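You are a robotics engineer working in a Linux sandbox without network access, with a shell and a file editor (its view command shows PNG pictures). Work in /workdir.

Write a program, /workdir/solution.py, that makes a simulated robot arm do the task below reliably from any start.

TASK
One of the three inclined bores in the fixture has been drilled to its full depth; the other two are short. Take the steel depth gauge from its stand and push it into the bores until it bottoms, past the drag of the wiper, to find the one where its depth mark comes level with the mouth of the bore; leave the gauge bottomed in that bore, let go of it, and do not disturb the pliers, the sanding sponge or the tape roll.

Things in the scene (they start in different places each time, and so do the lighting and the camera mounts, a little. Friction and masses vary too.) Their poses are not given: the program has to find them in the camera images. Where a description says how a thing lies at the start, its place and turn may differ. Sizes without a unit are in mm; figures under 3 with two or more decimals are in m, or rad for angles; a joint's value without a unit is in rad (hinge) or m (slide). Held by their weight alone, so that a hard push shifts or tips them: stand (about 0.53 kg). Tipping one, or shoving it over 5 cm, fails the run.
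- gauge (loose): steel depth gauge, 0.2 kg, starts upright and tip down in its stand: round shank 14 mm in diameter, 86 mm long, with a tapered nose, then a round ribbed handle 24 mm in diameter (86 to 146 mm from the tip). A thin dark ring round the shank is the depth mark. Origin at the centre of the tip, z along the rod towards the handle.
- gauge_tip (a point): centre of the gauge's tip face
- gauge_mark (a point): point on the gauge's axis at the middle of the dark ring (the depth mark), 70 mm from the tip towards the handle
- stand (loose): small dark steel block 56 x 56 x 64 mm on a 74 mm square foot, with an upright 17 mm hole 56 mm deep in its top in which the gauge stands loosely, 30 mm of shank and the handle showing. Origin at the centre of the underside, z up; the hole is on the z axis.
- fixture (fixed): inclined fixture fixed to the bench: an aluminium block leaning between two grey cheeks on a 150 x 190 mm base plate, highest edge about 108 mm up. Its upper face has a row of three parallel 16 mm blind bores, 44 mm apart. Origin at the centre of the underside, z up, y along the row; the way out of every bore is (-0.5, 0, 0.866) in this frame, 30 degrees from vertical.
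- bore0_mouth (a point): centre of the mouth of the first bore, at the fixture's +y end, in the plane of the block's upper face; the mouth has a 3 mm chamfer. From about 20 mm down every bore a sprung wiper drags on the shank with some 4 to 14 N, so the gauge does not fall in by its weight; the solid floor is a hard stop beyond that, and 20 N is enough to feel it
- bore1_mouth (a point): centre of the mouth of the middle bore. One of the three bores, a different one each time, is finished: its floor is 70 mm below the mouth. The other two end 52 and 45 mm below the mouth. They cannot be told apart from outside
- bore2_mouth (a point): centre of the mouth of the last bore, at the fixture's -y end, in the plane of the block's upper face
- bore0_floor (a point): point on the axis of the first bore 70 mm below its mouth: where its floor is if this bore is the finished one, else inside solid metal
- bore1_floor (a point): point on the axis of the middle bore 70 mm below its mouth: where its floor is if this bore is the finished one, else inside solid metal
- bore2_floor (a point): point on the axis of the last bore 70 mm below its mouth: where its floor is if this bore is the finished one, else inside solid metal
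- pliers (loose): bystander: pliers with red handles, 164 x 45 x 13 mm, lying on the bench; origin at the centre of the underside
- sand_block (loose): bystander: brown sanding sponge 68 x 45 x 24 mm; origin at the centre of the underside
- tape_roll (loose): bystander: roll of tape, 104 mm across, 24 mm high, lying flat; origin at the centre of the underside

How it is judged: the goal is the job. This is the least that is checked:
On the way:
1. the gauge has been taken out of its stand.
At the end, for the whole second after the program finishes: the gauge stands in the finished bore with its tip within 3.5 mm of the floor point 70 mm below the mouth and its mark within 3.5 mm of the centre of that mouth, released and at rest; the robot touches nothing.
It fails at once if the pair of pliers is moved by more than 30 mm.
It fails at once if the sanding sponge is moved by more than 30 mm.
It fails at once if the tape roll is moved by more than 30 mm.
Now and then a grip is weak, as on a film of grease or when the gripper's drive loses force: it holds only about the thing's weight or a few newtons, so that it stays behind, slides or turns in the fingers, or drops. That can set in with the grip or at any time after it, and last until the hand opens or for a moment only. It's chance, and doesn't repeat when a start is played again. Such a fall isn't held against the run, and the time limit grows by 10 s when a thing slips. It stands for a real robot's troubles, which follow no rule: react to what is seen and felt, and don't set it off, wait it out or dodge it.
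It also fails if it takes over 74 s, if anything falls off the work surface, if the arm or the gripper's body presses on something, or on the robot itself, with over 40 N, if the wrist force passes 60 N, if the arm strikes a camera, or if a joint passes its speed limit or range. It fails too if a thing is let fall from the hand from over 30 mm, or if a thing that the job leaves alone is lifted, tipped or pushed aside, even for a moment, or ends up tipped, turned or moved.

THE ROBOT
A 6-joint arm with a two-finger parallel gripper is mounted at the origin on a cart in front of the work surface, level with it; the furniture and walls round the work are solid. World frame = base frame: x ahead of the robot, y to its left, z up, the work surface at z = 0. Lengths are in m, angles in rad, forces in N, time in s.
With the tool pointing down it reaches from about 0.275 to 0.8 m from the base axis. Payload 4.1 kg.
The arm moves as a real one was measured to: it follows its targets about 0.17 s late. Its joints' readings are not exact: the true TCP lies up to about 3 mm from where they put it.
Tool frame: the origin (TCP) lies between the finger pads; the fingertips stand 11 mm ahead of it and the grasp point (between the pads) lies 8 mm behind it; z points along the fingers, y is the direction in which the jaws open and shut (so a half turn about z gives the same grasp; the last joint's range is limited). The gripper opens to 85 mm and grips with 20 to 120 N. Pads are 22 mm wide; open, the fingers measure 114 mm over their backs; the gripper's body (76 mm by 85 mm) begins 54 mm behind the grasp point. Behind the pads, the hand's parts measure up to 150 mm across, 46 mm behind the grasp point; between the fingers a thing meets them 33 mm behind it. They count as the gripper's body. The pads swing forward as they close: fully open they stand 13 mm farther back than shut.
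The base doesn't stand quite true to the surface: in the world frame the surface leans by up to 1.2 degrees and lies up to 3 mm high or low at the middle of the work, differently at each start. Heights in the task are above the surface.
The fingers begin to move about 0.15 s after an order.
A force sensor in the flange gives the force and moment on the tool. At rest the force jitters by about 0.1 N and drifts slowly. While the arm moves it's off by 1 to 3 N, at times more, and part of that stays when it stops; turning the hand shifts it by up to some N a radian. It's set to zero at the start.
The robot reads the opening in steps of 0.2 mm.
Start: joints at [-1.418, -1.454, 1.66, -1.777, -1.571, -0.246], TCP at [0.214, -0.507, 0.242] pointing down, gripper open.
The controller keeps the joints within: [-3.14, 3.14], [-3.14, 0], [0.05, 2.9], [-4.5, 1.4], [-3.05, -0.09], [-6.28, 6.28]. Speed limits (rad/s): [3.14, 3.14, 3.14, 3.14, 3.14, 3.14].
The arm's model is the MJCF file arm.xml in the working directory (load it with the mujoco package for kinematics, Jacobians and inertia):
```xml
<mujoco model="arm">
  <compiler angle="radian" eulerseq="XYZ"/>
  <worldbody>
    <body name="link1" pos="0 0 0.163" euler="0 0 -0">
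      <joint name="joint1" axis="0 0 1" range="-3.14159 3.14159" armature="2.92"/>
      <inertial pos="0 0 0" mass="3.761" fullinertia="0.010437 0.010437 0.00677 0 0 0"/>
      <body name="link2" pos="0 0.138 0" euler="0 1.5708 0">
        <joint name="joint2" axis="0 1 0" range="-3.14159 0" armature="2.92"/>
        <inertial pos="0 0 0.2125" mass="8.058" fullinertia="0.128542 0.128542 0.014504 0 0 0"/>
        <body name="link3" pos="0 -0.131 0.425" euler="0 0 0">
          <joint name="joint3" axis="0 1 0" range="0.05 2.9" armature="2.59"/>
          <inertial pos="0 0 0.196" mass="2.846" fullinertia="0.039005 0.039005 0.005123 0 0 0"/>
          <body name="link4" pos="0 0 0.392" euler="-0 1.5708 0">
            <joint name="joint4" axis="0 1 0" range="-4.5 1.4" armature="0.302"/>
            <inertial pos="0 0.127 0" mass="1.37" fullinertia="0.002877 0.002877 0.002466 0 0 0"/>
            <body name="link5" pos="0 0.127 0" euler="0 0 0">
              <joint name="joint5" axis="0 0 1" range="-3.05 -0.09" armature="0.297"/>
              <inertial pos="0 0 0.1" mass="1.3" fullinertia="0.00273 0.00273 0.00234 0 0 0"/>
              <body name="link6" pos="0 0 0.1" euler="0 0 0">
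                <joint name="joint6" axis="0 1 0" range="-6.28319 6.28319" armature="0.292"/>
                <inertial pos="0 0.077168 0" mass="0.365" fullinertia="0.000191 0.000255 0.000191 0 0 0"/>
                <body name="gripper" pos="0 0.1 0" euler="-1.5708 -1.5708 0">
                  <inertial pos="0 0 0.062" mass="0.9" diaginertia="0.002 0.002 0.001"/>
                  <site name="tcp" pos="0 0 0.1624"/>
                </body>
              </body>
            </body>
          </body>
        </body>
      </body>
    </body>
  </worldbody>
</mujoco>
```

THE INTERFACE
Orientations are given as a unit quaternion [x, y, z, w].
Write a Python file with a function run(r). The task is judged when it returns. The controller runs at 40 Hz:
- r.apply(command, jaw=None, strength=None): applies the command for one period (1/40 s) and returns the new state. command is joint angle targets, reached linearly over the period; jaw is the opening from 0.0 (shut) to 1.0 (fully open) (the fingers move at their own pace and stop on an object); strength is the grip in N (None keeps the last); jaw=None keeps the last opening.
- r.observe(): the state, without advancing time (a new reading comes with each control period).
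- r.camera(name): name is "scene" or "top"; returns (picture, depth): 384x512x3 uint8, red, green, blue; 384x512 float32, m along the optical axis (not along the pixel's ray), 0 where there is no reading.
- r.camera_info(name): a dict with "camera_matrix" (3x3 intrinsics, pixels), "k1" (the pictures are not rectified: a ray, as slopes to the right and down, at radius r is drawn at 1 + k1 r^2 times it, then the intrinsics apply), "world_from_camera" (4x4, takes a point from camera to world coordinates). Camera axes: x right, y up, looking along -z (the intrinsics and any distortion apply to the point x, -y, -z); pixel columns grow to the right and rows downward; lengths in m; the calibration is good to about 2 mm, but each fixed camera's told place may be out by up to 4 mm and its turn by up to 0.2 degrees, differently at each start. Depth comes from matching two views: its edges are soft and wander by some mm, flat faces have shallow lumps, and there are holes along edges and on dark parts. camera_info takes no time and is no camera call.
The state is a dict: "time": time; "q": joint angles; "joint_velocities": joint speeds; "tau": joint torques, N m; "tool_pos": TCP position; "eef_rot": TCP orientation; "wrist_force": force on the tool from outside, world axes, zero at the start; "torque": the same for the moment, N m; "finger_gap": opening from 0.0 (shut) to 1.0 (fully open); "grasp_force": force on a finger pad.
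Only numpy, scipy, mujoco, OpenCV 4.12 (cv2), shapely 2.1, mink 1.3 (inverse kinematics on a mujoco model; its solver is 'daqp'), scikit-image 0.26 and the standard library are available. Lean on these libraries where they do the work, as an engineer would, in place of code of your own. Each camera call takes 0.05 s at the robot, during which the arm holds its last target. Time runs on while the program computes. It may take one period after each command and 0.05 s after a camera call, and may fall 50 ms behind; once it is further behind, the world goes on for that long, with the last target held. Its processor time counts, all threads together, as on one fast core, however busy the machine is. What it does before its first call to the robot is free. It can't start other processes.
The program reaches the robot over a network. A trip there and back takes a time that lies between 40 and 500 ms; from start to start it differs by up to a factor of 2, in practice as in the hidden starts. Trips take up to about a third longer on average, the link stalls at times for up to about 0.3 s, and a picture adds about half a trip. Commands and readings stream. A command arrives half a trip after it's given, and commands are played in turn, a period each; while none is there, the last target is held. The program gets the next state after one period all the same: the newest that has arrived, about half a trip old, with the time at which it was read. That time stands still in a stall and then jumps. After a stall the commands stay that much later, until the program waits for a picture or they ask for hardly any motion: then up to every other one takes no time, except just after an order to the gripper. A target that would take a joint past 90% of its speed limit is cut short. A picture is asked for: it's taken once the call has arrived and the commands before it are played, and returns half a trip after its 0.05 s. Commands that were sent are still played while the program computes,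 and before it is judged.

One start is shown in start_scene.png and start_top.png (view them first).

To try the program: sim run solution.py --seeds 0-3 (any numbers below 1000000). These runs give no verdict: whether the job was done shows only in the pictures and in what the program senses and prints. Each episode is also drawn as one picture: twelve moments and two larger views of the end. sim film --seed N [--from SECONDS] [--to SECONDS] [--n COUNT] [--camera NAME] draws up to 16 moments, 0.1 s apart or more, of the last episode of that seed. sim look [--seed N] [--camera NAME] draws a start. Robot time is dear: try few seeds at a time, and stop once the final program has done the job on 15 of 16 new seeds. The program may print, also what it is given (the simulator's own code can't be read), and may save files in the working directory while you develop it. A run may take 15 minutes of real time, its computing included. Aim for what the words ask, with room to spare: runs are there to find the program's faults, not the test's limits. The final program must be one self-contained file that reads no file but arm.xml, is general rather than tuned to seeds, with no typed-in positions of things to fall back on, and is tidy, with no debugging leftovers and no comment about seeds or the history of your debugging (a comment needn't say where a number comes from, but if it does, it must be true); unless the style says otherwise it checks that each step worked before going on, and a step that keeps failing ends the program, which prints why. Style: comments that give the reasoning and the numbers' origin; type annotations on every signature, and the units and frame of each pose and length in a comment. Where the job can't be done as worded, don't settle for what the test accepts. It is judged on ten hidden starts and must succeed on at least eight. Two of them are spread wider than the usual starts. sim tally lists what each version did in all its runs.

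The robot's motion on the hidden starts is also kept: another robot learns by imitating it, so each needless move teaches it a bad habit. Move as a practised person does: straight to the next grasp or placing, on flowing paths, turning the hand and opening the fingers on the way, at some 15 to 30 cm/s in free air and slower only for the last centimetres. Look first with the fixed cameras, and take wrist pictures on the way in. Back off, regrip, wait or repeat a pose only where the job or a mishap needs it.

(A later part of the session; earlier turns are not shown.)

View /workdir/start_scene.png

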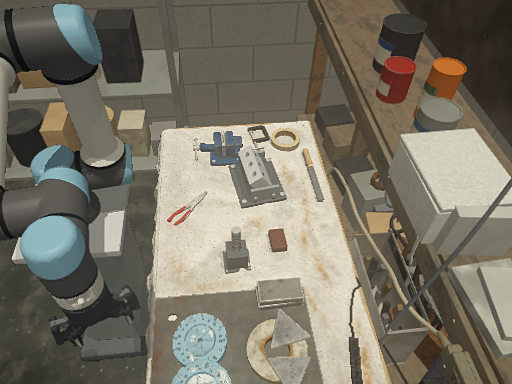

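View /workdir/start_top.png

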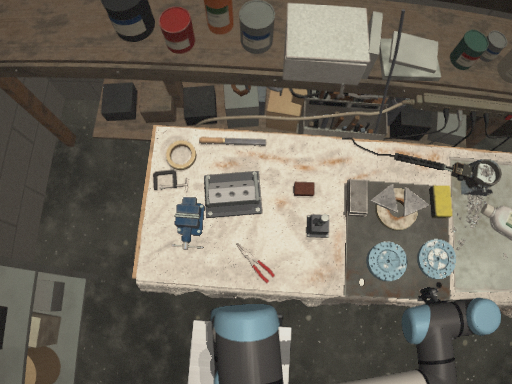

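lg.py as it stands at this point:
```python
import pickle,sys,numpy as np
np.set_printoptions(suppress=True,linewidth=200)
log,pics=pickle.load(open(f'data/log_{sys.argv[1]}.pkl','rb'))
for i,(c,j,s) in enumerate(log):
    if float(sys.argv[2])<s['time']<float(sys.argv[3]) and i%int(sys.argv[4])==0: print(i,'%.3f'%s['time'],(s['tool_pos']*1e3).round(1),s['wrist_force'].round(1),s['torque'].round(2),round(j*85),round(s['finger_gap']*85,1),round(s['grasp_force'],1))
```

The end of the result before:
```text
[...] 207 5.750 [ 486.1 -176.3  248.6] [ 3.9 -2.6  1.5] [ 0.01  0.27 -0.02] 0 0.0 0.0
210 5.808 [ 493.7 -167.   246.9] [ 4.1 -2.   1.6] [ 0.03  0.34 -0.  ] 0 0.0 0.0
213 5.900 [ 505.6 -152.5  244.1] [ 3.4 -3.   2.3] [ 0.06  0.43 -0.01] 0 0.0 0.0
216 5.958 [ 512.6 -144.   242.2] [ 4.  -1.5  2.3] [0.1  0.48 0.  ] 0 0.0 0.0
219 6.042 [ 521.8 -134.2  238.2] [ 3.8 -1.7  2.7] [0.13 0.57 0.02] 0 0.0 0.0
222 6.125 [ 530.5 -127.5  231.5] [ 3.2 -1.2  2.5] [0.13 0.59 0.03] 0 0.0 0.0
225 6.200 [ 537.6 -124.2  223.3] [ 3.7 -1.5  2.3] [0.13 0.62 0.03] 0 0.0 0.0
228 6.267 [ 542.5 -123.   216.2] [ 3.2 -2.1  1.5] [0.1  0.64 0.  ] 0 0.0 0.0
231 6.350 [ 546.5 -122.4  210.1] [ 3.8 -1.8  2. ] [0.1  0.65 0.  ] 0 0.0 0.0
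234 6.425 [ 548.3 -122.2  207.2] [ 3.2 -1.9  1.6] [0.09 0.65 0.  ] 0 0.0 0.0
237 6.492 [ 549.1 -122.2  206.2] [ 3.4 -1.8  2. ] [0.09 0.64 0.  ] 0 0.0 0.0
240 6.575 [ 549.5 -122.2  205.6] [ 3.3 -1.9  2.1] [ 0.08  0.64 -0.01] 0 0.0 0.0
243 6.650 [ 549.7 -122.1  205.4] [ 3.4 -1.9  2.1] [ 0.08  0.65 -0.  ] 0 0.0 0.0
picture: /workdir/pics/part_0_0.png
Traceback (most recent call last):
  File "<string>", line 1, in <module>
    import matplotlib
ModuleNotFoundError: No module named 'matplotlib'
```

```bash
cd /workdir; cp data/log_257005.pkl data/log_weak0.pkl; sim run exp1.py --seeds 0-0; python lg.py 257005 3.4 60 6
```

```text
seed 0: stopped at 23.92 s: the force at the wrist passed 60 N (23.92 s, 0.13 s of it while the program computed)
  peaks (forces smoothed over 0.04 s; joint_speed as a share of its limit): {'wrist_N': 60.85, 'joint_speed': 0.36}
seed 0 drawn, picture: /workdir/pics/film_14_0.png
1 run
120 3.433 [ 436.8 -233.2  120.9] [ 3.9 -2.  -0.2] [-0.07 -0.17  0.  ] 0 56.5 0.0
126 3.583 [ 436.8 -233.2  120.9] [ 3.9 -2.1  0. ] [-0.07 -0.15 -0.01] 0 34.4 0.0
132 3.733 [ 436.9 -233.3  121.1] [ 4.3 -1.7  2.6] [-0.03 -0.28  0.  ] 0 22.6 58.3
138 3.875 [ 437.  -233.3  121.1] [ 5.5 -2.3 -0.3] [-0.18 -0.71  0.  ] 0 22.8 45.6
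144 4.033 [ 436.9 -233.2  121. ] [ 5.1 -2.1  0. ] [-0.2  -0.69 -0.01] 0 23.4 19.6
150 4.183 [ 436.9 -233.2  121. ] [ 5.2 -2.2 -0.2] [-0.2  -0.7  -0.01] 0 23.4 19.5
156 4.333 [ 436.9 -233.2  121. ] [ 5.2 -2.2 -0. ] [-0.19 -0.7   0.01] 0 23.4 19.5
162 4.625 [ 436.9 -233.2  121.1] [ 5.4 -2.4 -1.3] [-0.23 -0.78 -0.  ] 0 23.4 19.5
168 4.767 [ 436.8 -233.1  124.2] [ 4.8 -2.6 -3.2] [-0.18 -0.7   0.01] 0 23.4 19.4
174 4.925 [ 436.9 -233.3  142. ] [ 4.5 -1.7 -2.5] [-0.1  -0.37 -0.01] 0 23.4 13.3
180 5.075 [ 437.6 -233.9  175.6] [ 3.7 -2.7 -1.4] [-0.1  -0.14 -0.01] 0 15.8 0.0
186 5.225 [ 439.5 -232.7  213. ] [ 4.6 -3.   0.3] [-0.12 -0.13  0.01] 0 0.0 0.0
192 5.375 [ 445.7 -225.2  239.5] [ 3.6 -2.2  0.8] [-0.13 -0.06 -0.02] 0 0.0 0.0
198 5.525 [ 458.5 -209.7  251. ] [ 3.5 -2.9  1.9] [-0.1   0.03 -0.01] 0 0.0 0.0
204 5.667 [ 475.3 -189.3  250.6] [ 4.6 -2.1  1.8] [-0.04  0.17 -0.02] 0 0.0 0.0
210 5.808 [ 493.7 -167.   246.9] [ 4.1 -2.   1.6] [ 0.03  0.34 -0.  ] 0 0.0 0.0
216 5.958 [ 512.6 -144.   242.2] [ 4.  -1.5  2.3] [0.1  0.48 0.  ] 0 0.0 0.0
222 6.125 [ 530.5 -127.5  231.5] [ 3.2 -1.2  2.5] [0.13 0.59 0.03] 0 0.0 0.0
228 6.267 [ 542.5 -123.   216.2] [ 3.2 -2.1  1.5] [0.1  0.64 0.  ] 0 0.0 0.0
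234 6.425 [ 548.3 -122.2  207.2] [ 3.2 -1.9  1.6] [0.09 0.65 0.  ] 0 0.0 0.0
240 6.575 [ 549.5 -122.2  205.6] [ 3.3 -1.9  2.1] [ 0.08  0.64 -0.01] 0 0.0 0.0
246 7.000 [ 549.8 -122.1  205.2] [ 3.3 -1.4  2.3] [ 0.09  0.65 -0.01] 0 0.0 0.0
252 7.150 [ 549.9 -122.2  205.1] [ 3.2 -1.6  2.3] [0.08 0.64 0.01] 0 0.0 0.0
258 7.308 [ 550.5 -122.3  204.1] [ 3.8 -1.8  2.1] [ 0.08  0.64 -0.02] 0 0.0 0.0
264 7.458 [ 551.3 -122.4  202.6] [ 3.5 -1.9  2.2] [ 0.07  0.64 -0.01] 0 0.0 0.0
270 7.608 [ 552.1 -122.5  201.1] [ 3.8 -1.6  2.1] [ 0.09  0.65 -0.02] 0 0.0 0.0
276 7.750 [ 552.9 -122.7  199.6] [ 3.6 -1.6  2. ] [0.09 0.65 0.  ] 0 0.0 0.0
282 7.908 [ 553.9 -122.8  198. ] [ 3.7 -1.6  2.4] [ 0.09  0.64 -0.01] 0 0.0 0.0
288 8.058 [ 554.7 -123.   196.4] [ 3.8 -1.7  2.1] [ 0.08  0.63 -0.01] 0 0.0 0.0
294 8.208 [ 555.6 -123.1  194.8] [ 3.3 -1.7  2.7] [ 0.07  0.63 -0.01] 0 0.0 0.0
300 8.358 [ 556.5 -123.3  193.3] [ 3.4 -2.4  2.5] [ 0.07  0.65 -0.02] 0 0.0 0.0
306 8.500 [ 557.3 -123.4  191.8] [ 3.8 -1.7  2.3] [ 0.07  0.64 -0.01] 0 0.0 0.0
312 8.642 [ 558.1 -123.6  190.3] [ 3.3 -2.1  2.2] [ 0.09  0.65 -0.01] 0 0.0 0.0
318 8.800 [ 559.  -123.7  188.7] [ 3.7 -1.8  2.2] [0.07 0.64 0.  ] 0 0.0 0.0
324 8.958 [ 560.  -123.9  187. ] [ 3.5 -2.1  2.3] [ 0.07  0.65 -0.  ] 0 0.0 0.0
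330 9.100 [ 560.8 -124.   185.5] [ 3.2 -1.9  2.2] [ 0.07  0.66 -0.02] 0 0.0 0.0
336 9.258 [ 561.7 -124.2  183.9] [ 3.3 -2.   2.6] [ 0.07  0.64 -0.02] 0 0.0 0.0
342 9.408 [ 562.6 -124.3  182.3] [ 3.4 -1.8  2.5] [ 0.08  0.65 -0.01] 0 0.0 0.0
348 9.558 [ 563.5 -124.5  180.7] [ 3.7 -1.8  2.2] [ 0.07  0.64 -0.02] 0 0.0 0.0
354 9.708 [ 564.1 -124.6  179.6] [ 3.4 -2.1  2.1] [ 0.08  0.65 -0.01] 0 0.0 0.0
360 9.850 [ 564.9 -124.7  178.3] [ 3.7 -1.9  2.7] [ 0.07  0.64 -0.01] 0 0.0 0.0
366 10.008 [ 565.8 -124.9  176.6] [ 3.2 -2.1  2.3] [ 0.07  0.66 -0.04] 0 0.0 0.0
372 10.150 [ 566.6 -125.   175.2] [ 3.7 -1.5  2.3] [ 0.07  0.64 -0.  ] 0 0.0 0.0
378 10.308 [ 567.5 -125.2  173.5] [ 3.6 -2.2  2.2] [ 0.07  0.64 -0.  ] 0 0.0 0.0
384 10.458 [ 568.4 -125.3  172. ] [ 3.6 -1.7  2.2] [ 0.08  0.65 -0.  ] 0 0.0 0.0
390 10.608 [ 569.2 -125.5  170.4] [ 3.5 -2.   2.3] [ 0.09  0.64 -0.  ] 0 0.0 0.0
396 10.750 [ 570.1 -125.6  168.9] [ 3.2 -1.9  2.5] [ 0.08  0.66 -0.02] 0 0.0 0.0
402 10.900 [ 570.9 -125.8  167.3] [ 3.7 -1.7  2.5] [ 0.09  0.63 -0.02] 0 0.0 0.0
408 11.058 [ 571.9 -125.9  165.7] [ 3.7 -2.   2.2] [ 0.07  0.66 -0.  ] 0 0.0 0.0
414 11.208 [ 572.7 -126.1  164.1] [ 3.3 -1.7  1.9] [ 0.07  0.65 -0.01] 0 0.0 0.0
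420 11.350 [ 573.6 -126.2  162.6] [ 3.  -1.8  2. ] [ 0.09  0.66 -0.  ] 0 0.0 0.0
426 11.492 [ 574.4 -126.4  161.2] [ 3.2 -1.7  1.9] [ 0.09  0.66 -0.01] 0 0.0 0.0
432 11.650 [ 575.1 -126.5  159.8] [ 3.5 -1.6  2.5] [ 0.08  0.64 -0.  ] 0 0.0 0.0
438 11.808 [ 575.7 -126.6  158.8] [ 3.6 -1.8  2.2] [ 0.07  0.64 -0.02] 0 0.0 0.0
444 11.958 [ 576.1 -126.6  158.1] [ 4.1 -1.8  2.1] [ 0.09  0.65 -0.01] 0 0.0 0.0
450 12.100 [ 576.5 -126.7  157.3] [ 3.6 -2.   2. ] [ 0.08  0.65 -0.03] 0 0.0 0.0
456 12.258 [ 577.  -126.8  156.5] [ 3.6 -1.5  2.2] [ 0.08  0.63 -0.02] 0 0.0 0.0
462 12.408 [ 577.4 -126.9  155.7] [ 3.1 -1.6  2.2] [ 0.08  0.66 -0.02] 0 0.0 0.0
468 12.550 [ 577.9 -126.9  155. ] [ 3.6 -1.6  2.5] [ 0.08  0.65 -0.  ] 0 0.0 0.0
474 12.708 [ 578.3 -127.   154.1] [ 3.7 -1.7  2.4] [0.08 0.65 0.01] 0 0.0 0.0
480 12.842 [ 578.7 -127.1  153.4] [ 3.7 -1.7  2.5] [ 0.09  0.64 -0.  ] 0 0.0 0.0
486 13.008 [ 579.2 -127.2  152.6] [ 4.  -2.1  2.5] [0.06 0.65 0.  ] 0 0.0 0.0
492 13.158 [ 579.6 -127.2  151.8] [ 3.7 -1.9  2.5] [ 0.07  0.64 -0.02] 0 0.0 0.0
498 13.308 [ 580.1 -127.3  151. ] [ 3.5 -2.   2.2] [ 0.07  0.65 -0.02] 0 0.0 0.0
504 13.458 [ 580.5 -127.4  150.2] [ 3.1 -1.7  2.4] [ 0.08  0.66 -0.01] 0 0.0 0.0
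510 13.608 [ 580.9 -127.5  149.4] [ 3.4 -1.7  2.4] [ 0.06  0.65 -0.02] 0 0.0 0.0
516 13.750 [ 581.4 -127.5  148.7] [ 3.4 -1.9  2.3] [ 0.08  0.64 -0.01] 0 0.0 0.0
522 13.908 [ 581.8 -127.6  147.9] [ 3.4 -1.7  2.6] [ 0.08  0.64 -0.  ] 0 0.0 0.0
528 14.058 [ 582.2 -127.7  147.1] [ 3.3 -1.4  2.4] [ 0.09  0.65 -0.02] 0 0.0 0.0
534 14.208 [ 582.7 -127.8  146.3] [ 3.4 -1.7  2.6] [0.09 0.64 0.  ] 0 0.0 0.0
540 14.350 [ 583.1 -127.8  145.6] [ 3.4 -1.8  2.4] [ 0.07  0.64 -0.01] 0 0.0 0.0
546 14.500 [ 583.5 -127.9  144.8] [ 3.4 -1.7  2.5] [ 0.06  0.64 -0.01] 0 0.0 0.0
552 14.650 [ 584. -128.  144.] [ 3.4 -2.1  2.1] [ 0.09  0.65 -0.01] 0 0.0 0.0
558 14.808 [ 584.4 -128.1  143.2] [ 3.8 -1.7  2.4] [ 0.07  0.64 -0.02] 0 0.0 0.0
564 14.958 [ 584.9 -128.1  142.4] [ 3.5 -1.7  2.3] [ 0.08  0.65 -0.  ] 0 0.0 0.0
570 15.100 [ 585.3 -128.2  141.6] [ 3.5 -1.6  2.5] [ 0.08  0.64 -0.  ] 0 0.0 0.0
576 15.250 [ 585.7 -128.3  140.9] [ 3.4 -1.8  2.6] [ 0.08  0.64 -0.01] 0 0.0 0.0
582 15.400 [ 586.2 -128.4  140.1] [ 3.4 -2.   2.3] [ 0.08  0.64 -0.02] 0 0.0 0.0
588 15.558 [ 586.6 -128.4  139.3] [ 3.3 -2.4  2.3] [ 0.07  0.65 -0.02] 0 0.0 0.0
594 15.692 [ 587.  -128.5  138.6] [ 3.7 -2.   2. ] [ 0.08  0.64 -0.01] 0 0.0 0.0
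600 15.858 [ 587.5 -128.6  137.7] [ 3.5 -1.8  2.2] [0.09 0.64 0.01] 0 0.0 0.0
606 16.000 [ 587.9 -128.7  136.9] [ 3.6 -1.6  2.4] [ 0.09  0.66 -0.01] 0 0.0 0.0
612 16.142 [ 588.3 -128.7  136.2] [ 3.6 -1.6  2.3] [ 0.08  0.63 -0.  ] 0 0.0 0.0
618 16.300 [ 588.8 -128.8  135.4] [ 3.5 -1.9  2.2] [ 0.07  0.63 -0.  ] 0 0.0 0.0
624 16.400 [ 589.1 -128.9  134.9] [ 3.  -2.   2.3] [ 0.08  0.66 -0.02] 0 0.0 0.0
630 16.608 [ 589.7 -129.   133.8] [ 3.7 -1.6  2. ] [ 0.1   0.65 -0.01] 0 0.0 0.0
636 16.758 [ 590.1 -129.   133. ] [ 3.3 -1.4  2.1] [ 0.08  0.65 -0.01] 0 0.0 0.0
642 16.900 [ 590.5 -129.1  132.3] [ 3.9 -1.7  2.3] [ 0.07  0.64 -0.02] 0 0.0 0.0
648 17.058 [ 591.  -129.2  131.5] [ 3.7 -1.8  2.5] [ 0.07  0.64 -0.01] 0 0.0 0.0
654 17.208 [ 591.4 -129.3  130.7] [ 3.7 -1.8  2.1] [0.08 0.65 0.01] 0 0.0 0.0
660 17.358 [ 591.8 -129.3  129.9] [ 3.3 -2.2  2.2] [ 0.08  0.65 -0.04] 0 0.0 0.0
666 17.508 [ 592.3 -129.4  129.1] [ 3.4 -2.5  2. ] [ 0.07  0.64 -0.02] 0 0.0 0.0
672 17.642 [ 592.7 -129.5  128.4] [ 3.4 -2.1  1.8] [ 0.07  0.67 -0.02] 0 0.0 0.0
678 17.808 [ 593.2 -129.6  127.5] [ 3.2 -1.7  2. ] [ 0.08  0.66 -0.02] 0 0.0 0.0
684 17.958 [ 593.6 -129.6  126.8] [ 3.4 -1.7  2.2] [ 0.06  0.64 -0.01] 0 0.0 0.0
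690 18.100 [ 594.  -129.7  126. ] [ 3.6 -1.9  2.4] [ 0.08  0.64 -0.  ] 0 0.0 0.0
696 18.258 [ 594.5 -129.8  125.2] [ 3.4 -2.   2.3] [ 0.07  0.64 -0.01] 0 0.0 0.0
702 18.375 [ 594.8 -129.8  124.6] [ 3.5 -1.9  2.5] [ 0.07  0.65 -0.02] 0 0.0 0.0
708 18.550 [ 595.3 -129.9  123.7] [ 3.6 -1.9  2.6] [0.07 0.64 0.  ] 0 0.0 0.0
714 18.708 [ 595.7 -130.   122.9] [ 3.5 -1.7  2.5] [ 0.07  0.66 -0.01] 0 0.0 0.0
720 18.858 [ 596.1 -130.1  122.2] [ 3.5 -1.6  2.3] [ 0.07  0.64 -0.01] 0 0.0 0.0
726 19.000 [ 596.5 -130.1  121.5] [ 3.5 -2.4  2.2] [ 0.07  0.64 -0.02] 0 0.0 0.0
732 19.158 [ 597.  -130.2  120.6] [ 3.5 -1.9  2.3] [ 0.09  0.63 -0.02] 0 0.0 0.0
738 19.308 [ 597.4 -130.3  119.8] [ 3.4 -1.8  2.1] [ 0.08  0.67 -0.01] 0 0.0 0.0
744 19.458 [ 597.9 -130.4  119.1] [ 3.4 -1.7  2.3] [ 0.08  0.64 -0.02] 0 0.0 0.0
750 19.600 [ 598.3 -130.4  118.3] [ 3.9 -1.5  2.3] [ 0.08  0.63 -0.  ] 0 0.0 0.0
756 19.750 [ 598.7 -130.5  117.6] [ 3.5 -1.7  2.4] [0.08 0.63 0.  ] 0 0.0 0.0
762 19.900 [ 598.9 -130.5  117.3] [ 3.4 -1.6  2.4] [ 0.09  0.64 -0.01] 0 0.0 0.0
768 20.058 [ 598.9 -130.5  117.3] [ 3.8 -1.8  2.6] [ 0.08  0.63 -0.  ] 0 0.0 0.0
774 20.342 [ 598.8 -130.6  117.3] [ 3.8 -1.9  2.4] [0.08 0.64 0.  ] 0 0.0 0.0
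780 20.500 [ 596.9 -130.2  120.7] [ 3.9 -2.   1.6] [ 0.09  0.64 -0.01] 0 0.0 0.0
786 20.642 [ 593.4 -129.6  127.1] [ 4.1 -2.4  1.5] [0.08 0.65 0.  ] 0 0.0 0.0
792 20.800 [ 589.  -128.9  135. ] [ 3.5 -2.1  2. ] [ 0.08  0.65 -0.02] 0 0.0 0.0
798 20.950 [ 584.8 -128.1  142.5] [ 3.6 -1.9  2. ] [ 0.1   0.65 -0.01] 0 0.0 0.0
804 21.100 [ 580.5 -127.4  150.2] [ 4.  -1.7  2.1] [ 0.09  0.64 -0.01] 0 0.0 0.0
810 21.250 [ 576.2 -126.7  158. ] [ 4.2 -1.9  2.1] [ 0.08  0.65 -0.  ] 0 0.0 0.0
816 21.400 [ 571.9 -125.9  165.7] [ 4.  -1.3  1.8] [ 0.08  0.64 -0.01] 0 0.0 0.0
822 21.550 [ 567.5 -125.2  173.5] [ 3.2 -1.4  1.9] [ 0.09  0.65 -0.  ] 0 0.0 0.0
828 21.700 [ 563.2 -124.5  181.3] [ 3.4 -2.1  1.9] [ 0.08  0.64 -0.  ] 0 0.0 0.0
834 21.850 [ 558.9 -123.7  189. ] [ 4.4 -1.9  2.5] [ 0.08  0.65 -0.01] 0 0.0 0.0
840 21.992 [ 554.8 -123.   196.4] [ 3.7 -2.   2.1] [ 0.1   0.66 -0.02] 0 0.0 0.0
846 22.150 [ 549.8 -119.7  206.2] [ 3.4 -2.3  1.8] [ 0.    0.66 -0.05] 0 0.0 0.0
852 22.150 [ 549.8 -119.7  206.2] [ 3.4 -2.3  1.8] [ 0.    0.66 -0.05] 0 0.0 0.0
858 22.450 [549.5 -97.5 213.8] [ 3.5 -2.3  2.3] [ 0.    0.67 -0.05] 0 0.0 0.0
864 22.600 [551.8 -87.3 213.1] [ 2.7 -1.5  2.8] [0.1  0.65 0.01] 0 0.0 0.0
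870 22.750 [556.2 -80.7 207.4] [ 3.8 -1.3  2.1] [0.11 0.64 0.03] 0 0.0 0.0
876 22.892 [558.4 -79.4 203.8] [ 3.8 -1.2  2.5] [0.11 0.64 0.  ] 0 0.0 0.0
882 23.042 [559.7 -79.3 201.8] [ 3.6 -2.2  2.5] [ 0.08  0.64 -0.02] 0 0.0 0.0
888 23.200 [560.7 -79.4 200. ] [ 3.  -1.6  2.3] [ 0.08  0.65 -0.  ] 0 0.0 0.0
894 23.342 [561.5 -79.5 198.6] [ 3.7 -1.7  2.2] [ 0.09  0.64 -0.01] 0 0.0 0.0
900 23.500 [562.4 -79.7 196.9] [ 3.5 -1.5  2.2] [ 0.09  0.64 -0.03] 0 0.0 0.0
906 23.650 [563.3 -79.8 195.3] [ 3.3 -2.3  2.3] [ 0.07  0.65 -0.02] 0 0.0 0.0
912 23.800 [564.2 -80.  193.8] [ 3.6 -1.8  2.3] [ 0.09  0.64 -0.01] 0 0.0 0.0
918 23.942 [565.  -80.1 192.3] [ 4.  -1.6  2.4] [ 0.09  0.66 -0.  ] 0 0.0 0.0
924 24.058 [565.7 -80.2 191.1] [ 3.5 -1.8  1.7] [ 0.09  0.67 -0.01] 0 0.0 0.0
930 24.058 [565.7 -80.2 191.1] [ 3.5 -1.8  1.7] [ 0.09  0.67 -0.01] 0 0.0 0.0
936 24.400 [567.6 -80.5 187.6] [ 3.6 -2.1  2.4] [ 0.08  0.64 -0.02] 0 0.0 0.0
942 24.500 [568.  -80.6 186.8] [ 3.3 -2.1  2.3] [ 0.1   0.65 -0.01] 0 0.0 0.0
948 24.700 [569.1 -80.8 184.9] [ 3.  -1.5  2.2] [ 0.09  0.65 -0.02] 0 0.0 0.0
954 24.850 [570.  -81.  183.3] [ 3.4 -1.8  2.2] [ 0.09  0.65 -0.02] 0 0.0 0.0
960 25.000 [570.9 -81.1 181.8] [ 3.3 -1.9  2.2] [ 0.08  0.64 -0.01] 0 0.0 0.0
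966 25.150 [571.7 -81.3 180.2] [ 3.5 -1.9  2.1] [ 0.07  0.64 -0.  ] 0 0.0 0.0
972 25.283 [572.5 -81.4 178.8] [ 3.4 -2.1  2.5] [ 0.09  0.64 -0.02] 0 0.0 0.0
978 25.450 [573.5 -81.6 177.1] [ 3.6 -1.7  2.3] [ 0.09  0.63 -0.  ] 0 0.0 0.0
984 25.600 [574.4 -81.7 175.5] [ 3.6 -2.2  2.3] [ 0.09  0.64 -0.01] 0 0.0 0.0
990 25.750 [575.2 -81.9 173.9] [ 3.3 -1.8  2.9] [ 0.09  0.65 -0.02] 0 0.0 0.0
996 25.783 [575.4 -81.9 173.6] [ 3.6 -1.5  2.8] [0.08 0.64 0.  ] 0 0.0 0.0
1002 26.042 [576.9 -82.2 170.9] [ 3.5 -1.9  2.9] [ 0.1   0.62 -0.  ] 0 0.0 0.0
1008 26.200 [577.9 -82.3 169.2] [ 3.2 -2.2  2.1] [ 0.08  0.65 -0.02] 0 0.0 0.0
1014 26.350 [578.7 -82.5 167.7] [ 3.6 -2.1  2.1] [ 0.08  0.66 -0.01] 0 0.0 0.0
1020 26.500 [579.6 -82.6 166.1] [ 3.2 -1.9  2.6] [0.07 0.64 0.  ] 0 0.0 0.0
1026 26.650 [580.5 -82.8 164.5] [ 3.4 -1.9  2.1] [ 0.08  0.64 -0.02] 0 0.0 0.0
1032 26.792 [581.3 -82.9 163. ] [ 3.3 -1.9  2. ] [ 0.08  0.64 -0.  ] 0 0.0 0.0
1038 26.917 [582.  -83.  161.8] [ 3.4 -1.9  2.1] [ 0.07  0.65 -0.02] 0 0.0 0.0
1044 26.917 [582.  -83.  161.8] [ 3.4 -1.9  2.1] [ 0.07  0.65 -0.02] 0 0.0 0.0
1050 27.250 [583.4 -83.3 159.2] [ 3.8 -1.8  2. ] [ 0.09  0.65 -0.  ] 0 0.0 0.0
1056 27.392 [583.9 -83.3 158.5] [ 3.6 -1.6  1.9] [ 0.09  0.64 -0.02] 0 0.0 0.0
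1062 27.550 [584.3 -83.4 157.6] [ 3.5 -1.6  2.3] [ 0.1   0.65 -0.01] 0 0.0 0.0
1068 27.692 [584.7 -83.5 156.9] [ 3.6 -1.7  2. ] [ 0.09  0.64 -0.01] 0 0.0 0.0
1074 27.842 [585.2 -83.6 156.1] [ 3.2 -1.7  2.3] [ 0.08  0.64 -0.01] 0 0.0 0.0
1080 28.000 [585.6 -83.6 155.3] [ 3.2 -1.7  2.4] [ 0.08  0.65 -0.01] 0 0.0 0.0
1086 28.150 [586.1 -83.7 154.5] [ 3.6 -1.8  1.9] [ 0.08  0.64 -0.01] 0 0.0 0.0
1092 28.283 [586.5 -83.8 153.8] [ 3.1 -1.7  2.4] [ 0.09  0.64 -0.02] 0 0.0 0.0
1098 28.417 [586.8 -83.8 153.1] [ 3.2 -1.6  2.7] [ 0.08  0.63 -0.02] 0 0.0 0.0
1104 28.417 [586.8 -83.8 153.1] [ 3.2 -1.6  2.7] [ 0.08  0.63 -0.02] 0 0.0 0.0
1110 28.750 [587.8 -84.  151.4] [ 3.5 -1.6  2.2] [ 0.09  0.65 -0.01] 0 0.0 0.0
1116 28.900 [588.2 -84.1 150.7] [ 3.5 -1.8  2.4] [ 0.09  0.64 -0.01] 0 0.0 0.0
1122 29.050 [588.6 -84.2 149.9] [ 3.3 -1.6  2.4] [ 0.07  0.65 -0.  ] 0 0.0 0.0
1128 29.192 [589.  -84.2 149.2] [ 3.4 -2.1  2.4] [0.08 0.65 0.  ] 0 0.0 0.0
1134 29.350 [589.5 -84.3 148.4] [ 3.6 -1.7  2.8] [ 0.08  0.66 -0.01] 0 0.0 0.0
1140 29.500 [589.9 -84.4 147.6] [ 3.5 -1.5  2.4] [ 0.08  0.64 -0.02] 0 0.0 0.0
1146 29.650 [590.4 -84.4 146.8] [ 3.6 -1.7  1.8] [ 0.08  0.65 -0.03] 0 0.0 0.0
1152 29.800 [590.8 -84.5 146. ] [ 3.4 -1.6  2.3] [0.1  0.63 0.  ] 0 0.0 0.0
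1158 29.950 [591.2 -84.6 145.2] [ 3.4 -1.5  2.1] [ 0.08  0.65 -0.  ] 0 0.0 0.0
1164 30.092 [591.7 -84.7 144.5] [ 3.6 -1.9  2.3] [ 0.09  0.63 -0.01] 0 0.0 0.0
1170 30.150 [591.8 -84.7 144.2] [ 3.4 -1.9  2.6] [ 0.09  0.64 -0.02] 0 0.0 0.0
1176 30.392 [592.5 -84.8 142.9] [ 3.8 -1.8  2.1] [ 0.1   0.64 -0.  ] 0 0.0 0.0
1182 30.550 [593.  -84.9 142.1] [ 3.7 -2.2  2.3] [ 0.09  0.62 -0.01] 0 0.0 0.0
1188 30.700 [593.4 -85.  141.3] [ 3.6 -1.6  2.5] [ 0.09  0.64 -0.  ] 0 0.0 0.0
1194 30.850 [593.9 -85.  140.5] [ 3.8 -1.6  2.6] [ 0.08  0.65 -0.02] 0 0.0 0.0
1200 31.000 [594.3 -85.1 139.7] [ 3.4 -2.   2.7] [ 0.08  0.63 -0.  ] 0 0.0 0.0
1206 31.150 [594.7 -85.2 139. ] [ 3.6 -1.9  2.7] [ 0.06  0.63 -0.02] 0 0.0 0.0
1212 31.292 [595.2 -85.3 138.2] [ 3.7 -1.7  2.1] [ 0.07  0.64 -0.02] 0 0.0 0.0
1218 31.450 [595.6 -85.3 137.4] [ 3.7 -1.9  2.5] [ 0.09  0.63 -0.01] 0 0.0 0.0
1224 31.600 [596.1 -85.4 136.6] [ 3.5 -2.   2.3] [ 0.08  0.65 -0.01] 0 0.0 0.0
1230 31.750 [596.5 -85.5 135.8] [ 3.4 -1.5  2.4] [ 0.06  0.64 -0.  ] 0 0.0 0.0
1236 31.817 [596.7 -85.5 135.5] [ 3.8 -1.8  2.6] [0.08 0.64 0.01] 0 0.0 0.0
1242 32.050 [597.4 -85.6 134.3] [ 3.6 -1.7  2.5] [ 0.08  0.63 -0.  ] 0 0.0 0.0
1248 32.200 [597.8 -85.7 133.5] [ 3.6 -1.8  2.4] [ 0.09  0.65 -0.01] 0 0.0 0.0
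1254 32.350 [598.2 -85.8 132.7] [ 3.1 -1.6  2.3] [ 0.09  0.64 -0.01] 0 0.0 0.0
1260 32.500 [598.7 -85.9 131.9] [ 3.4 -1.3  2.4] [ 0.09  0.64 -0.01] 0 0.0 0.0
1266 32.650 [599.1 -85.9 131.1] [ 3.6 -2.3  2.5] [ 0.06  0.65 -0.02] 0 0.0 0.0
1272 32.792 [599.5 -86.  130.4] [ 3.1 -2.1  2.9] [ 0.06  0.64 -0.02] 0 0.0 0.0
1278 32.950 [600.  -86.1 129.6] [ 3.4 -1.9  2.4] [ 0.07  0.64 -0.  ] 0 0.0 0.0
1284 33.100 [600.4 -86.2 128.8] [ 3.3 -1.6  3. ] [0.08 0.65 0.  ] 0 0.0 0.0
1290 33.250 [600.9 -86.2 128. ] [ 3.7 -1.6  2.6] [ 0.08  0.64 -0.02] 0 0.0 0.0
1296 33.400 [601.3 -86.3 127.2] [ 3.7 -1.5  2.5] [ 0.08  0.64 -0.  ] 0 0.0 0.0
1302 33.550 [601.7 -86.4 126.4] [ 3.6 -1.7  2.3] [0.1  0.64 0.01] 0 0.0 0.0
1308 33.700 [602.2 -86.5 125.7] [ 3.8 -1.6  2.5] [0.1  0.66 0.01] 0 0.0 0.0
1314 33.842 [602.6 -86.5 124.9] [ 3.8 -1.9  2.4] [ 0.09  0.64 -0.  ] 0 0.0 0.0
1320 34.000 [603.  -86.6 124.1] [ 3.7 -2.1  2.6] [ 0.08  0.65 -0.02] 0 0.0 0.0
1326 34.150 [603.5 -86.7 123.3] [ 3.9 -1.8  2.5] [ 0.08  0.64 -0.01] 0 0.0 0.0
1332 34.300 [603.9 -86.8 122.5] [ 3.6 -1.9  2.3] [ 0.07  0.64 -0.  ] 0 0.0 0.0
1338 34.392 [604.2 -86.8 122. ] [ 3.6 -2.   2.3] [ 0.07  0.64 -0.01] 0 0.0 0.0
1344 34.600 [604.8 -86.9 120.9] [ 3.6 -1.9  2.6] [ 0.09  0.63 -0.01] 0 0.0 0.0
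1350 34.750 [605.2 -87.  120.2] [ 3.8 -1.7  2.7] [0.08 0.64 0.  ] 0 0.0 0.0
1356 34.900 [605.7 -87.1 119.4] [ 3.3 -1.9  2.5] [ 0.09  0.65 -0.02] 0 0.0 0.0
1362 35.050 [606.1 -87.1 118.6] [ 3.7 -1.8  2.2] [ 0.1   0.66 -0.02] 0 0.0 0.0
1368 35.200 [606.5 -87.2 117.8] [ 3.4 -1.6  2.2] [0.08 0.65 0.  ] 0 0.0 0.0
1374 35.342 [606.9 -87.3 117.1] [ 3.5 -1.9  2.5] [ 0.09  0.64 -0.01] 0 0.0 0.0
1380 35.500 [607.1 -87.3 116.7] [ 3.5 -2.   2.4] [ 0.08  0.64 -0.01] 0 0.0 0.0
1386 35.783 [607.2 -87.3 116.7] [ 3.5 -2.2  2.2] [ 0.06  0.63 -0.02] 0 0.0 0.0
1392 35.942 [605.7 -87.1 119.1] [ 3.7 -1.9  2.1] [ 0.07  0.63 -0.  ] 0 0.0 0.0
1398 36.092 [602.3 -86.5 125.4] [ 3.8 -1.6  2. ] [0.08 0.64 0.  ] 0 0.0 0.0
1404 36.242 [598.1 -85.8 133. ] [ 3.4 -2.   1.7] [ 0.1   0.65 -0.02] 0 0.0 0.0
1410 36.375 [594.3 -85.1 139.9] [ 3.6 -2.2  2.1] [ 0.06  0.66 -0.01] 0 0.0 0.0
1416 36.542 [589.4 -84.3 148.6] [ 4.1 -2.1  2. ] [ 0.08  0.64 -0.01] 0 0.0 0.0
1422 36.692 [585.1 -83.6 156.4] [ 4.  -1.4  1.5] [ 0.1   0.65 -0.02] 0 0.0 0.0
1428 36.833 [580.9 -82.8 163.8] [ 3.8 -1.8  2.4] [0.1  0.63 0.  ] 0 0.0 0.0
1434 36.992 [576.3 -82.1 172. ] [ 4.2 -1.9  1.9] [ 0.08  0.64 -0.03] 0 0.0 0.0
1440 37.125 [572.5 -81.4 179. ] [ 3.7 -2.2  2.5] [ 0.08  0.65 -0.02] 0 0.0 0.0
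1446 37.292 [567.6 -80.6 187.7] [ 3.8 -1.9  1.8] [ 0.09  0.64 -0.01] 0 0.0 0.0
1452 37.442 [563.3 -79.8 195.5] [ 3.8 -2.   1.7] [ 0.08  0.65 -0.01] 0 0.0 0.0
1458 37.592 [558.4 -77.5 204.5] [ 3.8 -2.6  1.7] [ 0.01  0.67 -0.04] 0 0.0 0.0
1464 37.742 [556.5 -66.1 212. ] [ 3.3 -2.8  2.9] [-0.01  0.66 -0.06] 0 0.0 0.0
1470 37.892 [559.3 -47.3 213.2] [ 3.4 -1.6  3.2] [0.15 0.64 0.01] 0 0.0 0.0
1476 38.025 [563.4 -38.6 208.6] [ 3.1 -1.1  2.6] [0.13 0.64 0.02] 0 0.0 0.0
1482 38.192 [566.3 -36.2 204.1] [ 3.8 -2.3  2.5] [ 0.08  0.64 -0.01] 0 0.0 0.0
1488 38.342 [567.5 -36.  202. ] [ 4.  -2.   2.6] [ 0.08  0.63 -0.01] 0 0.0 0.0
1494 38.492 [568.4 -36.1 200.4] [ 3.7 -1.7  2.5] [ 0.09  0.63 -0.01] 0 0.0 0.0
1500 38.633 [569.3 -36.2 198.9] [ 3.2 -1.5  2. ] [ 0.08  0.65 -0.  ] 0 0.0 0.0
1506 38.792 [570.2 -36.4 197.2] [ 3.8 -2.1  2.3] [ 0.09  0.65 -0.03] 0 0.0 0.0
1512 38.942 [571.  -36.5 195.7] [ 4.1 -1.4  1.8] [0.09 0.65 0.01] 0 0.0 0.0
1518 39.092 [571.5 -36.6 194.8] [ 3.5 -1.1  2.5] [ 0.1   0.65 -0.  ] 0 0.0 0.0
1524 39.242 [572.2 -36.7 193.6] [ 3.3 -1.5  2.4] [ 0.08  0.64 -0.  ] 0 0.0 0.0
1530 39.392 [573.1 -36.8 192.1] [ 3.5 -1.3  2.5] [0.08 0.63 0.01] 0 0.0 0.0
1536 39.542 [573.9 -37.  190.5] [ 3.5 -1.8  2.4] [ 0.08  0.64 -0.  ] 0 0.0 0.0
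1542 39.692 [574.8 -37.2 189. ] [ 3.7 -1.7  2.5] [ 0.09  0.64 -0.02] 0 0.0 0.0
1548 39.842 [575.7 -37.3 187.4] [ 3.5 -1.4  2.5] [ 0.09  0.64 -0.01] 0 0.0 0.0
1554 39.983 [576.5 -37.4 185.9] [ 3.6 -1.6  2.1] [ 0.07  0.64 -0.01] 0 0.0 0.0
1560 40.133 [577.4 -37.6 184.4] [ 3.4 -1.6  2. ] [ 0.07  0.67 -0.02] 0 0.0 0.0
1566 40.292 [578.3 -37.7 182.7] [ 3.3 -1.5  2.3] [0.07 0.64 0.01] 0 0.0 0.0
1572 40.433 [579.1 -37.9 181.2] [ 3.4 -1.6  2.6] [ 0.09  0.64 -0.01] 0 0.0 0.0
1578 40.583 [580.  -38.  179.7] [ 3.7 -1.5  2.2] [ 0.09  0.64 -0.  ] 0 0.0 0.0
1584 40.742 [580.9 -38.2 178. ] [ 3.4 -1.7  2.6] [ 0.09  0.63 -0.02] 0 0.0 0.0
1590 40.883 [581.8 -38.3 176.5] [ 3.1 -1.4  2.7] [ 0.09  0.66 -0.  ] 0 0.0 0.0
1596 41.042 [582.7 -38.5 174.9] [ 3.2 -1.5  2.6] [ 0.08  0.63 -0.01] 0 0.0 0.0
1602 41.192 [583.5 -38.6 173.3] [ 3.7 -1.8  2.1] [ 0.07  0.65 -0.02] 0 0.0 0.0
1608 41.342 [584.4 -38.8 171.7] [ 3.8 -1.6  2.1] [ 0.1   0.64 -0.01] 0 0.0 0.0
1614 41.492 [585.3 -38.9 170.2] [ 3.5 -1.5  2. ] [ 0.1   0.64 -0.01] 0 0.0 0.0
1620 41.642 [586.2 -39.1 168.6] [ 3.3 -1.7  2.4] [ 0.07  0.63 -0.01] 0 0.0 0.0
1626 41.792 [587.  -39.2 167. ] [ 3.2 -1.7  2.4] [ 0.08  0.63 -0.01] 0 0.0 0.0
1632 41.942 [587.9 -39.4 165.5] [ 3.7 -2.2  2.3] [ 0.08  0.64 -0.02] 0 0.0 0.0
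1638 42.092 [588.8 -39.5 163.9] [ 3.7 -1.9  1.9] [ 0.08  0.64 -0.01] 0 0.0 0.0
1644 42.242 [589.7 -39.7 162.3] [ 3.9 -1.8  2.2] [ 0.08  0.64 -0.01] 0 0.0 0.0
1650 42.392 [590.5 -39.8 160.8] [ 3.5 -1.8  2.4] [ 0.07  0.65 -0.  ] 0 0.0 0.0
1656 42.542 [591.1 -39.9 159.8] [ 3.4 -1.8  2.5] [ 0.09  0.62 -0.01] 0 0.0 0.0
1662 42.692 [591.5 -40.  159. ] [ 3.8 -1.7  2.5] [0.08 0.64 0.  ] 0 0.0 0.0
1668 42.842 [592.  -40.1 158.2] [ 3.8 -1.6  2.7] [0.07 0.62 0.  ] 0 0.0 0.0
1674 42.992 [592.4 -40.2 157.4] [ 3.7 -1.5  2.4] [0.09 0.64 0.  ] 0 0.0 0.0
1680 43.133 [592.8 -40.2 156.7] [ 3.5 -1.8  2.6] [ 0.08  0.64 -0.01] 0 0.0 0.0
1686 43.283 [593.2 -40.3 155.9] [ 3.6 -1.8  2.5] [ 0.1   0.64 -0.01] 0 0.0 0.0
1692 43.442 [593.7 -40.4 155.1] [ 3.5 -1.7  2.2] [ 0.08  0.64 -0.  ] 0 0.0 0.0
1698 43.583 [594.1 -40.5 154.4] [ 3.4 -1.7  2.2] [ 0.1   0.65 -0.  ] 0 0.0 0.0
1704 43.742 [594.6 -40.5 153.5] [ 3.1 -1.6  2.5] [0.09 0.66 0.  ] 0 0.0 0.0
1710 43.875 [595.  -40.6 152.8] [ 3.6 -1.9  2.3] [ 0.09  0.63 -0.01] 0 0.0 0.0
1716 44.042 [595.5 -40.7 152. ] [ 3.6 -2.2  2.5] [ 0.08  0.64 -0.01] 0 0.0 0.0
1722 44.183 [595.9 -40.7 151.2] [ 3.6 -1.8  2.1] [ 0.08  0.66 -0.  ] 0 0.0 0.0
1728 44.342 [596.3 -40.8 150.4] [ 3.1 -1.8  2. ] [ 0.08  0.65 -0.01] 0 0.0 0.0
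1734 44.492 [596.8 -40.9 149.6] [ 3.5 -1.8  2.2] [ 0.08  0.66 -0.01] 0 0.0 0.0
1740 44.642 [597.2 -41.  148.8] [ 3.4 -1.9  2.3] [ 0.07  0.64 -0.01] 0 0.0 0.0
1746 44.792 [597.6 -41.1 148. ] [ 3.4 -1.8  2.2] [ 0.08  0.64 -0.  ] 0 0.0 0.0
1752 44.942 [598.1 -41.1 147.3] [ 3.6 -1.8  2.1] [ 0.09  0.65 -0.01] 0 0.0 0.0
1758 45.092 [598.5 -41.2 146.5] [ 3.5 -2.1  2.1] [ 0.08  0.65 -0.02] 0 0.0 0.0
1764 45.233 [598.9 -41.3 145.7] [ 3.3 -2.2  2.2] [0.07 0.64 0.01] 0 0.0 0.0
1770 45.350 [599.3 -41.3 145.1] [ 3.4 -2.   2.3] [0.08 0.67 0.01] 0 0.0 0.0
1776 45.542 [599.8 -41.4 144.1] [ 3.5 -2.2  2. ] [ 0.08  0.65 -0.01] 0 0.0 0.0
1782 45.692 [600.3 -41.5 143.3] [ 3.1 -2.   2.4] [ 0.09  0.64 -0.01] 0 0.0 0.0
1788 45.842 [600.7 -41.6 142.6] [ 3.3 -1.8  2.5] [ 0.1   0.64 -0.01] 0 0.0 0.0
1794 45.992 [601.1 -41.7 141.8] [ 3.3 -1.6  2.2] [ 0.08  0.65 -0.  ] 0 0.0 0.0
1800 46.142 [601.6 -41.7 141. ] [ 3.4 -1.6  2.5] [ 0.07  0.64 -0.02] 0 0.0 0.0
1806 46.283 [602.  -41.8 140.2] [ 3.6 -1.9  2.4] [ 0.06  0.64 -0.  ] 0 0.0 0.0
1812 46.433 [602.4 -41.9 139.5] [ 3.4 -1.6  2.1] [ 0.08  0.68 -0.01] 0 0.0 0.0
1818 46.583 [602.9 -41.9 138.7] [ 3.8 -2.1  2.4] [ 0.07  0.63 -0.01] 0 0.0 0.0
1824 46.742 [603.3 -42.  137.9] [ 3.2 -2.1  2.3] [ 0.09  0.64 -0.01] 0 0.0 0.0
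1830 46.883 [603.7 -42.1 137.1] [ 3.7 -1.6  2.4] [ 0.06  0.63 -0.02] 0 0.0 0.0
1836 47.033 [604.2 -42.2 136.3] [ 3.6 -1.5  2.3] [ 0.08  0.65 -0.01] 0 0.0 0.0
1842 47.192 [604.6 -42.2 135.5] [ 3.6 -1.4  2.2] [0.09 0.63 0.01] 0 0.0 0.0
1848 47.342 [605.1 -42.3 134.7] [ 3.4 -1.7  2.5] [0.09 0.64 0.  ] 0 0.0 0.0
1854 47.492 [605.5 -42.4 133.9] [ 3.5 -2.   2.2] [ 0.08  0.64 -0.  ] 0 0.0 0.0
1860 47.633 [605.9 -42.5 133.2] [ 3.4 -1.9  2.2] [ 0.07  0.65 -0.01] 0 0.0 0.0
1866 47.792 [606.4 -42.5 132.4] [ 3.4 -1.8  2.2] [ 0.08  0.65 -0.02] 0 0.0 0.0
1872 47.942 [606.8 -42.6 131.6] [ 3.8 -1.7  2.5] [ 0.1   0.66 -0.  ] 0 0.0 0.0
1878 48.083 [607.2 -42.7 130.8] [ 3.7 -1.9  2.1] [ 0.08  0.64 -0.01] 0 0.0 0.0
1884 48.242 [607.7 -42.8 130. ] [ 3.4 -2.   2.5] [ 0.07  0.65 -0.02] 0 0.0 0.0
1890 48.392 [608.1 -42.8 129.2] [ 3.5 -1.7  2.4] [ 0.08  0.65 -0.01] 0 0.0 0.0
1896 48.542 [608.6 -42.9 128.5] [ 3.4 -1.9  2.5] [ 0.07  0.63 -0.01] 0 0.0 0.0
1902 48.683 [609.  -43.  127.7] [ 3.6 -1.7  2.2] [ 0.09  0.63 -0.01] 0 0.0 0.0
1908 48.833 [609.4 -43.1 126.9] [ 3.5 -1.6  2.6] [ 0.09  0.63 -0.01] 0 0.0 0.0
1914 48.992 [609.9 -43.1 126.1] [ 3.7 -1.7  2.4] [ 0.09  0.64 -0.01] 0 0.0 0.0
1920 49.142 [610.3 -43.2 125.3] [ 3.  -1.4  2.6] [ 0.08  0.64 -0.01] 0 0.0 0.0
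1926 49.292 [610.8 -43.3 124.5] [ 3.5 -1.6  2.6] [ 0.07  0.65 -0.01] 0 0.0 0.0
1932 49.442 [611.2 -43.4 123.8] [ 3.6 -1.8  2.6] [ 0.08  0.64 -0.01] 0 0.0 0.0
1938 49.592 [611.6 -43.4 123. ] [ 3.6 -1.4  2.4] [ 0.08  0.64 -0.  ] 0 0.0 0.0
1944 49.733 [612.  -43.5 122.2] [ 3.7 -1.6  2.6] [ 0.09  0.64 -0.02] 0 0.0 0.0
1950 49.892 [612.5 -43.6 121.4] [ 3.7 -1.9  2.6] [ 0.07  0.65 -0.01] 0 0.0 0.0
1956 50.042 [612.9 -43.7 120.6] [ 3.7 -1.8  2.4] [ 0.09  0.64 -0.01] 0 0.0 0.0
1962 50.192 [613.4 -43.7 119.8] [ 3.6 -1.9  2.4] [ 0.09  0.64 -0.01] 0 0.0 0.0
1968 50.342 [613.8 -43.8 119.1] [ 3.7 -1.7  2.5] [ 0.09  0.64 -0.  ] 0 0.0 0.0
1974 50.492 [614.3 -43.9 118.3] [ 3.5 -1.6  2.3] [ 0.09  0.64 -0.01] 0 0.0 0.0
1980 50.633 [614.7 -44.  117.5] [ 3.6 -1.7  2.3] [ 0.1   0.65 -0.  ] 0 0.0 0.0
1986 50.733 [614.9 -44.  117.1] [ 3.4 -1.8  2.4] [ 0.08  0.64 -0.  ] 0 0.0 0.0
1992 50.925 [615.  -44.  116.9] [ 3.5 -2.1  2.2] [ 0.07  0.63 -0.02] 0 0.0 0.0
1998 51.233 [615.  -44.  116.9] [ 3.3 -1.7  2.2] [0.08 0.65 0.  ] 55 0.0 0.0
2004 51.383 [615.  -44.  116.9] [ 3.3 -1.8  2.1] [0.1  0.65 0.  ] 55 4.6 0.0
2010 51.525 [615.  -44.  116.9] [ 3.4 -1.8  2.5] [ 0.07  0.65 -0.01] 55 25.6 0.0
2016 51.675 [615.  -44.  116.9] [ 3.5 -1.9  2.3] [ 0.06  0.66 -0.01] 55 48.0 0.0
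2022 51.817 [615.  -44.  116.9] [ 3.5 -1.9  2.2] [ 0.08  0.63 -0.01] 55 55.0 0.0
2028 51.975 [615.  -44.  116.9] [ 3.6 -1.9  2.3] [0.08 0.64 0.02] 55 55.0 0.0
2034 52.133 [615.  -44.  116.9] [ 3.5 -1.8  2.4] [ 0.07  0.63 -0.01] 55 55.0 0.0
2040 52.275 [615.  -44.  116.9] [ 3.5 -1.9  2. ] [ 0.08  0.63 -0.01] 55 55.0 0.0
2046 52.433 [612.4 -43.6 121.2] [ 3.7 -2.2  1.7] [0.07 0.64 0.01] 55 55.0 0.0
2052 52.583 [602.6 -42.  138.9] [ 4.  -2.2  1.2] [ 0.08  0.65 -0.02] 55 55.0 0.0
2058 52.725 [589.4 -39.7 163.7] [ 3.4 -1.1  2. ] [0.08 0.66 0.  ] 55 55.0 0.0
```

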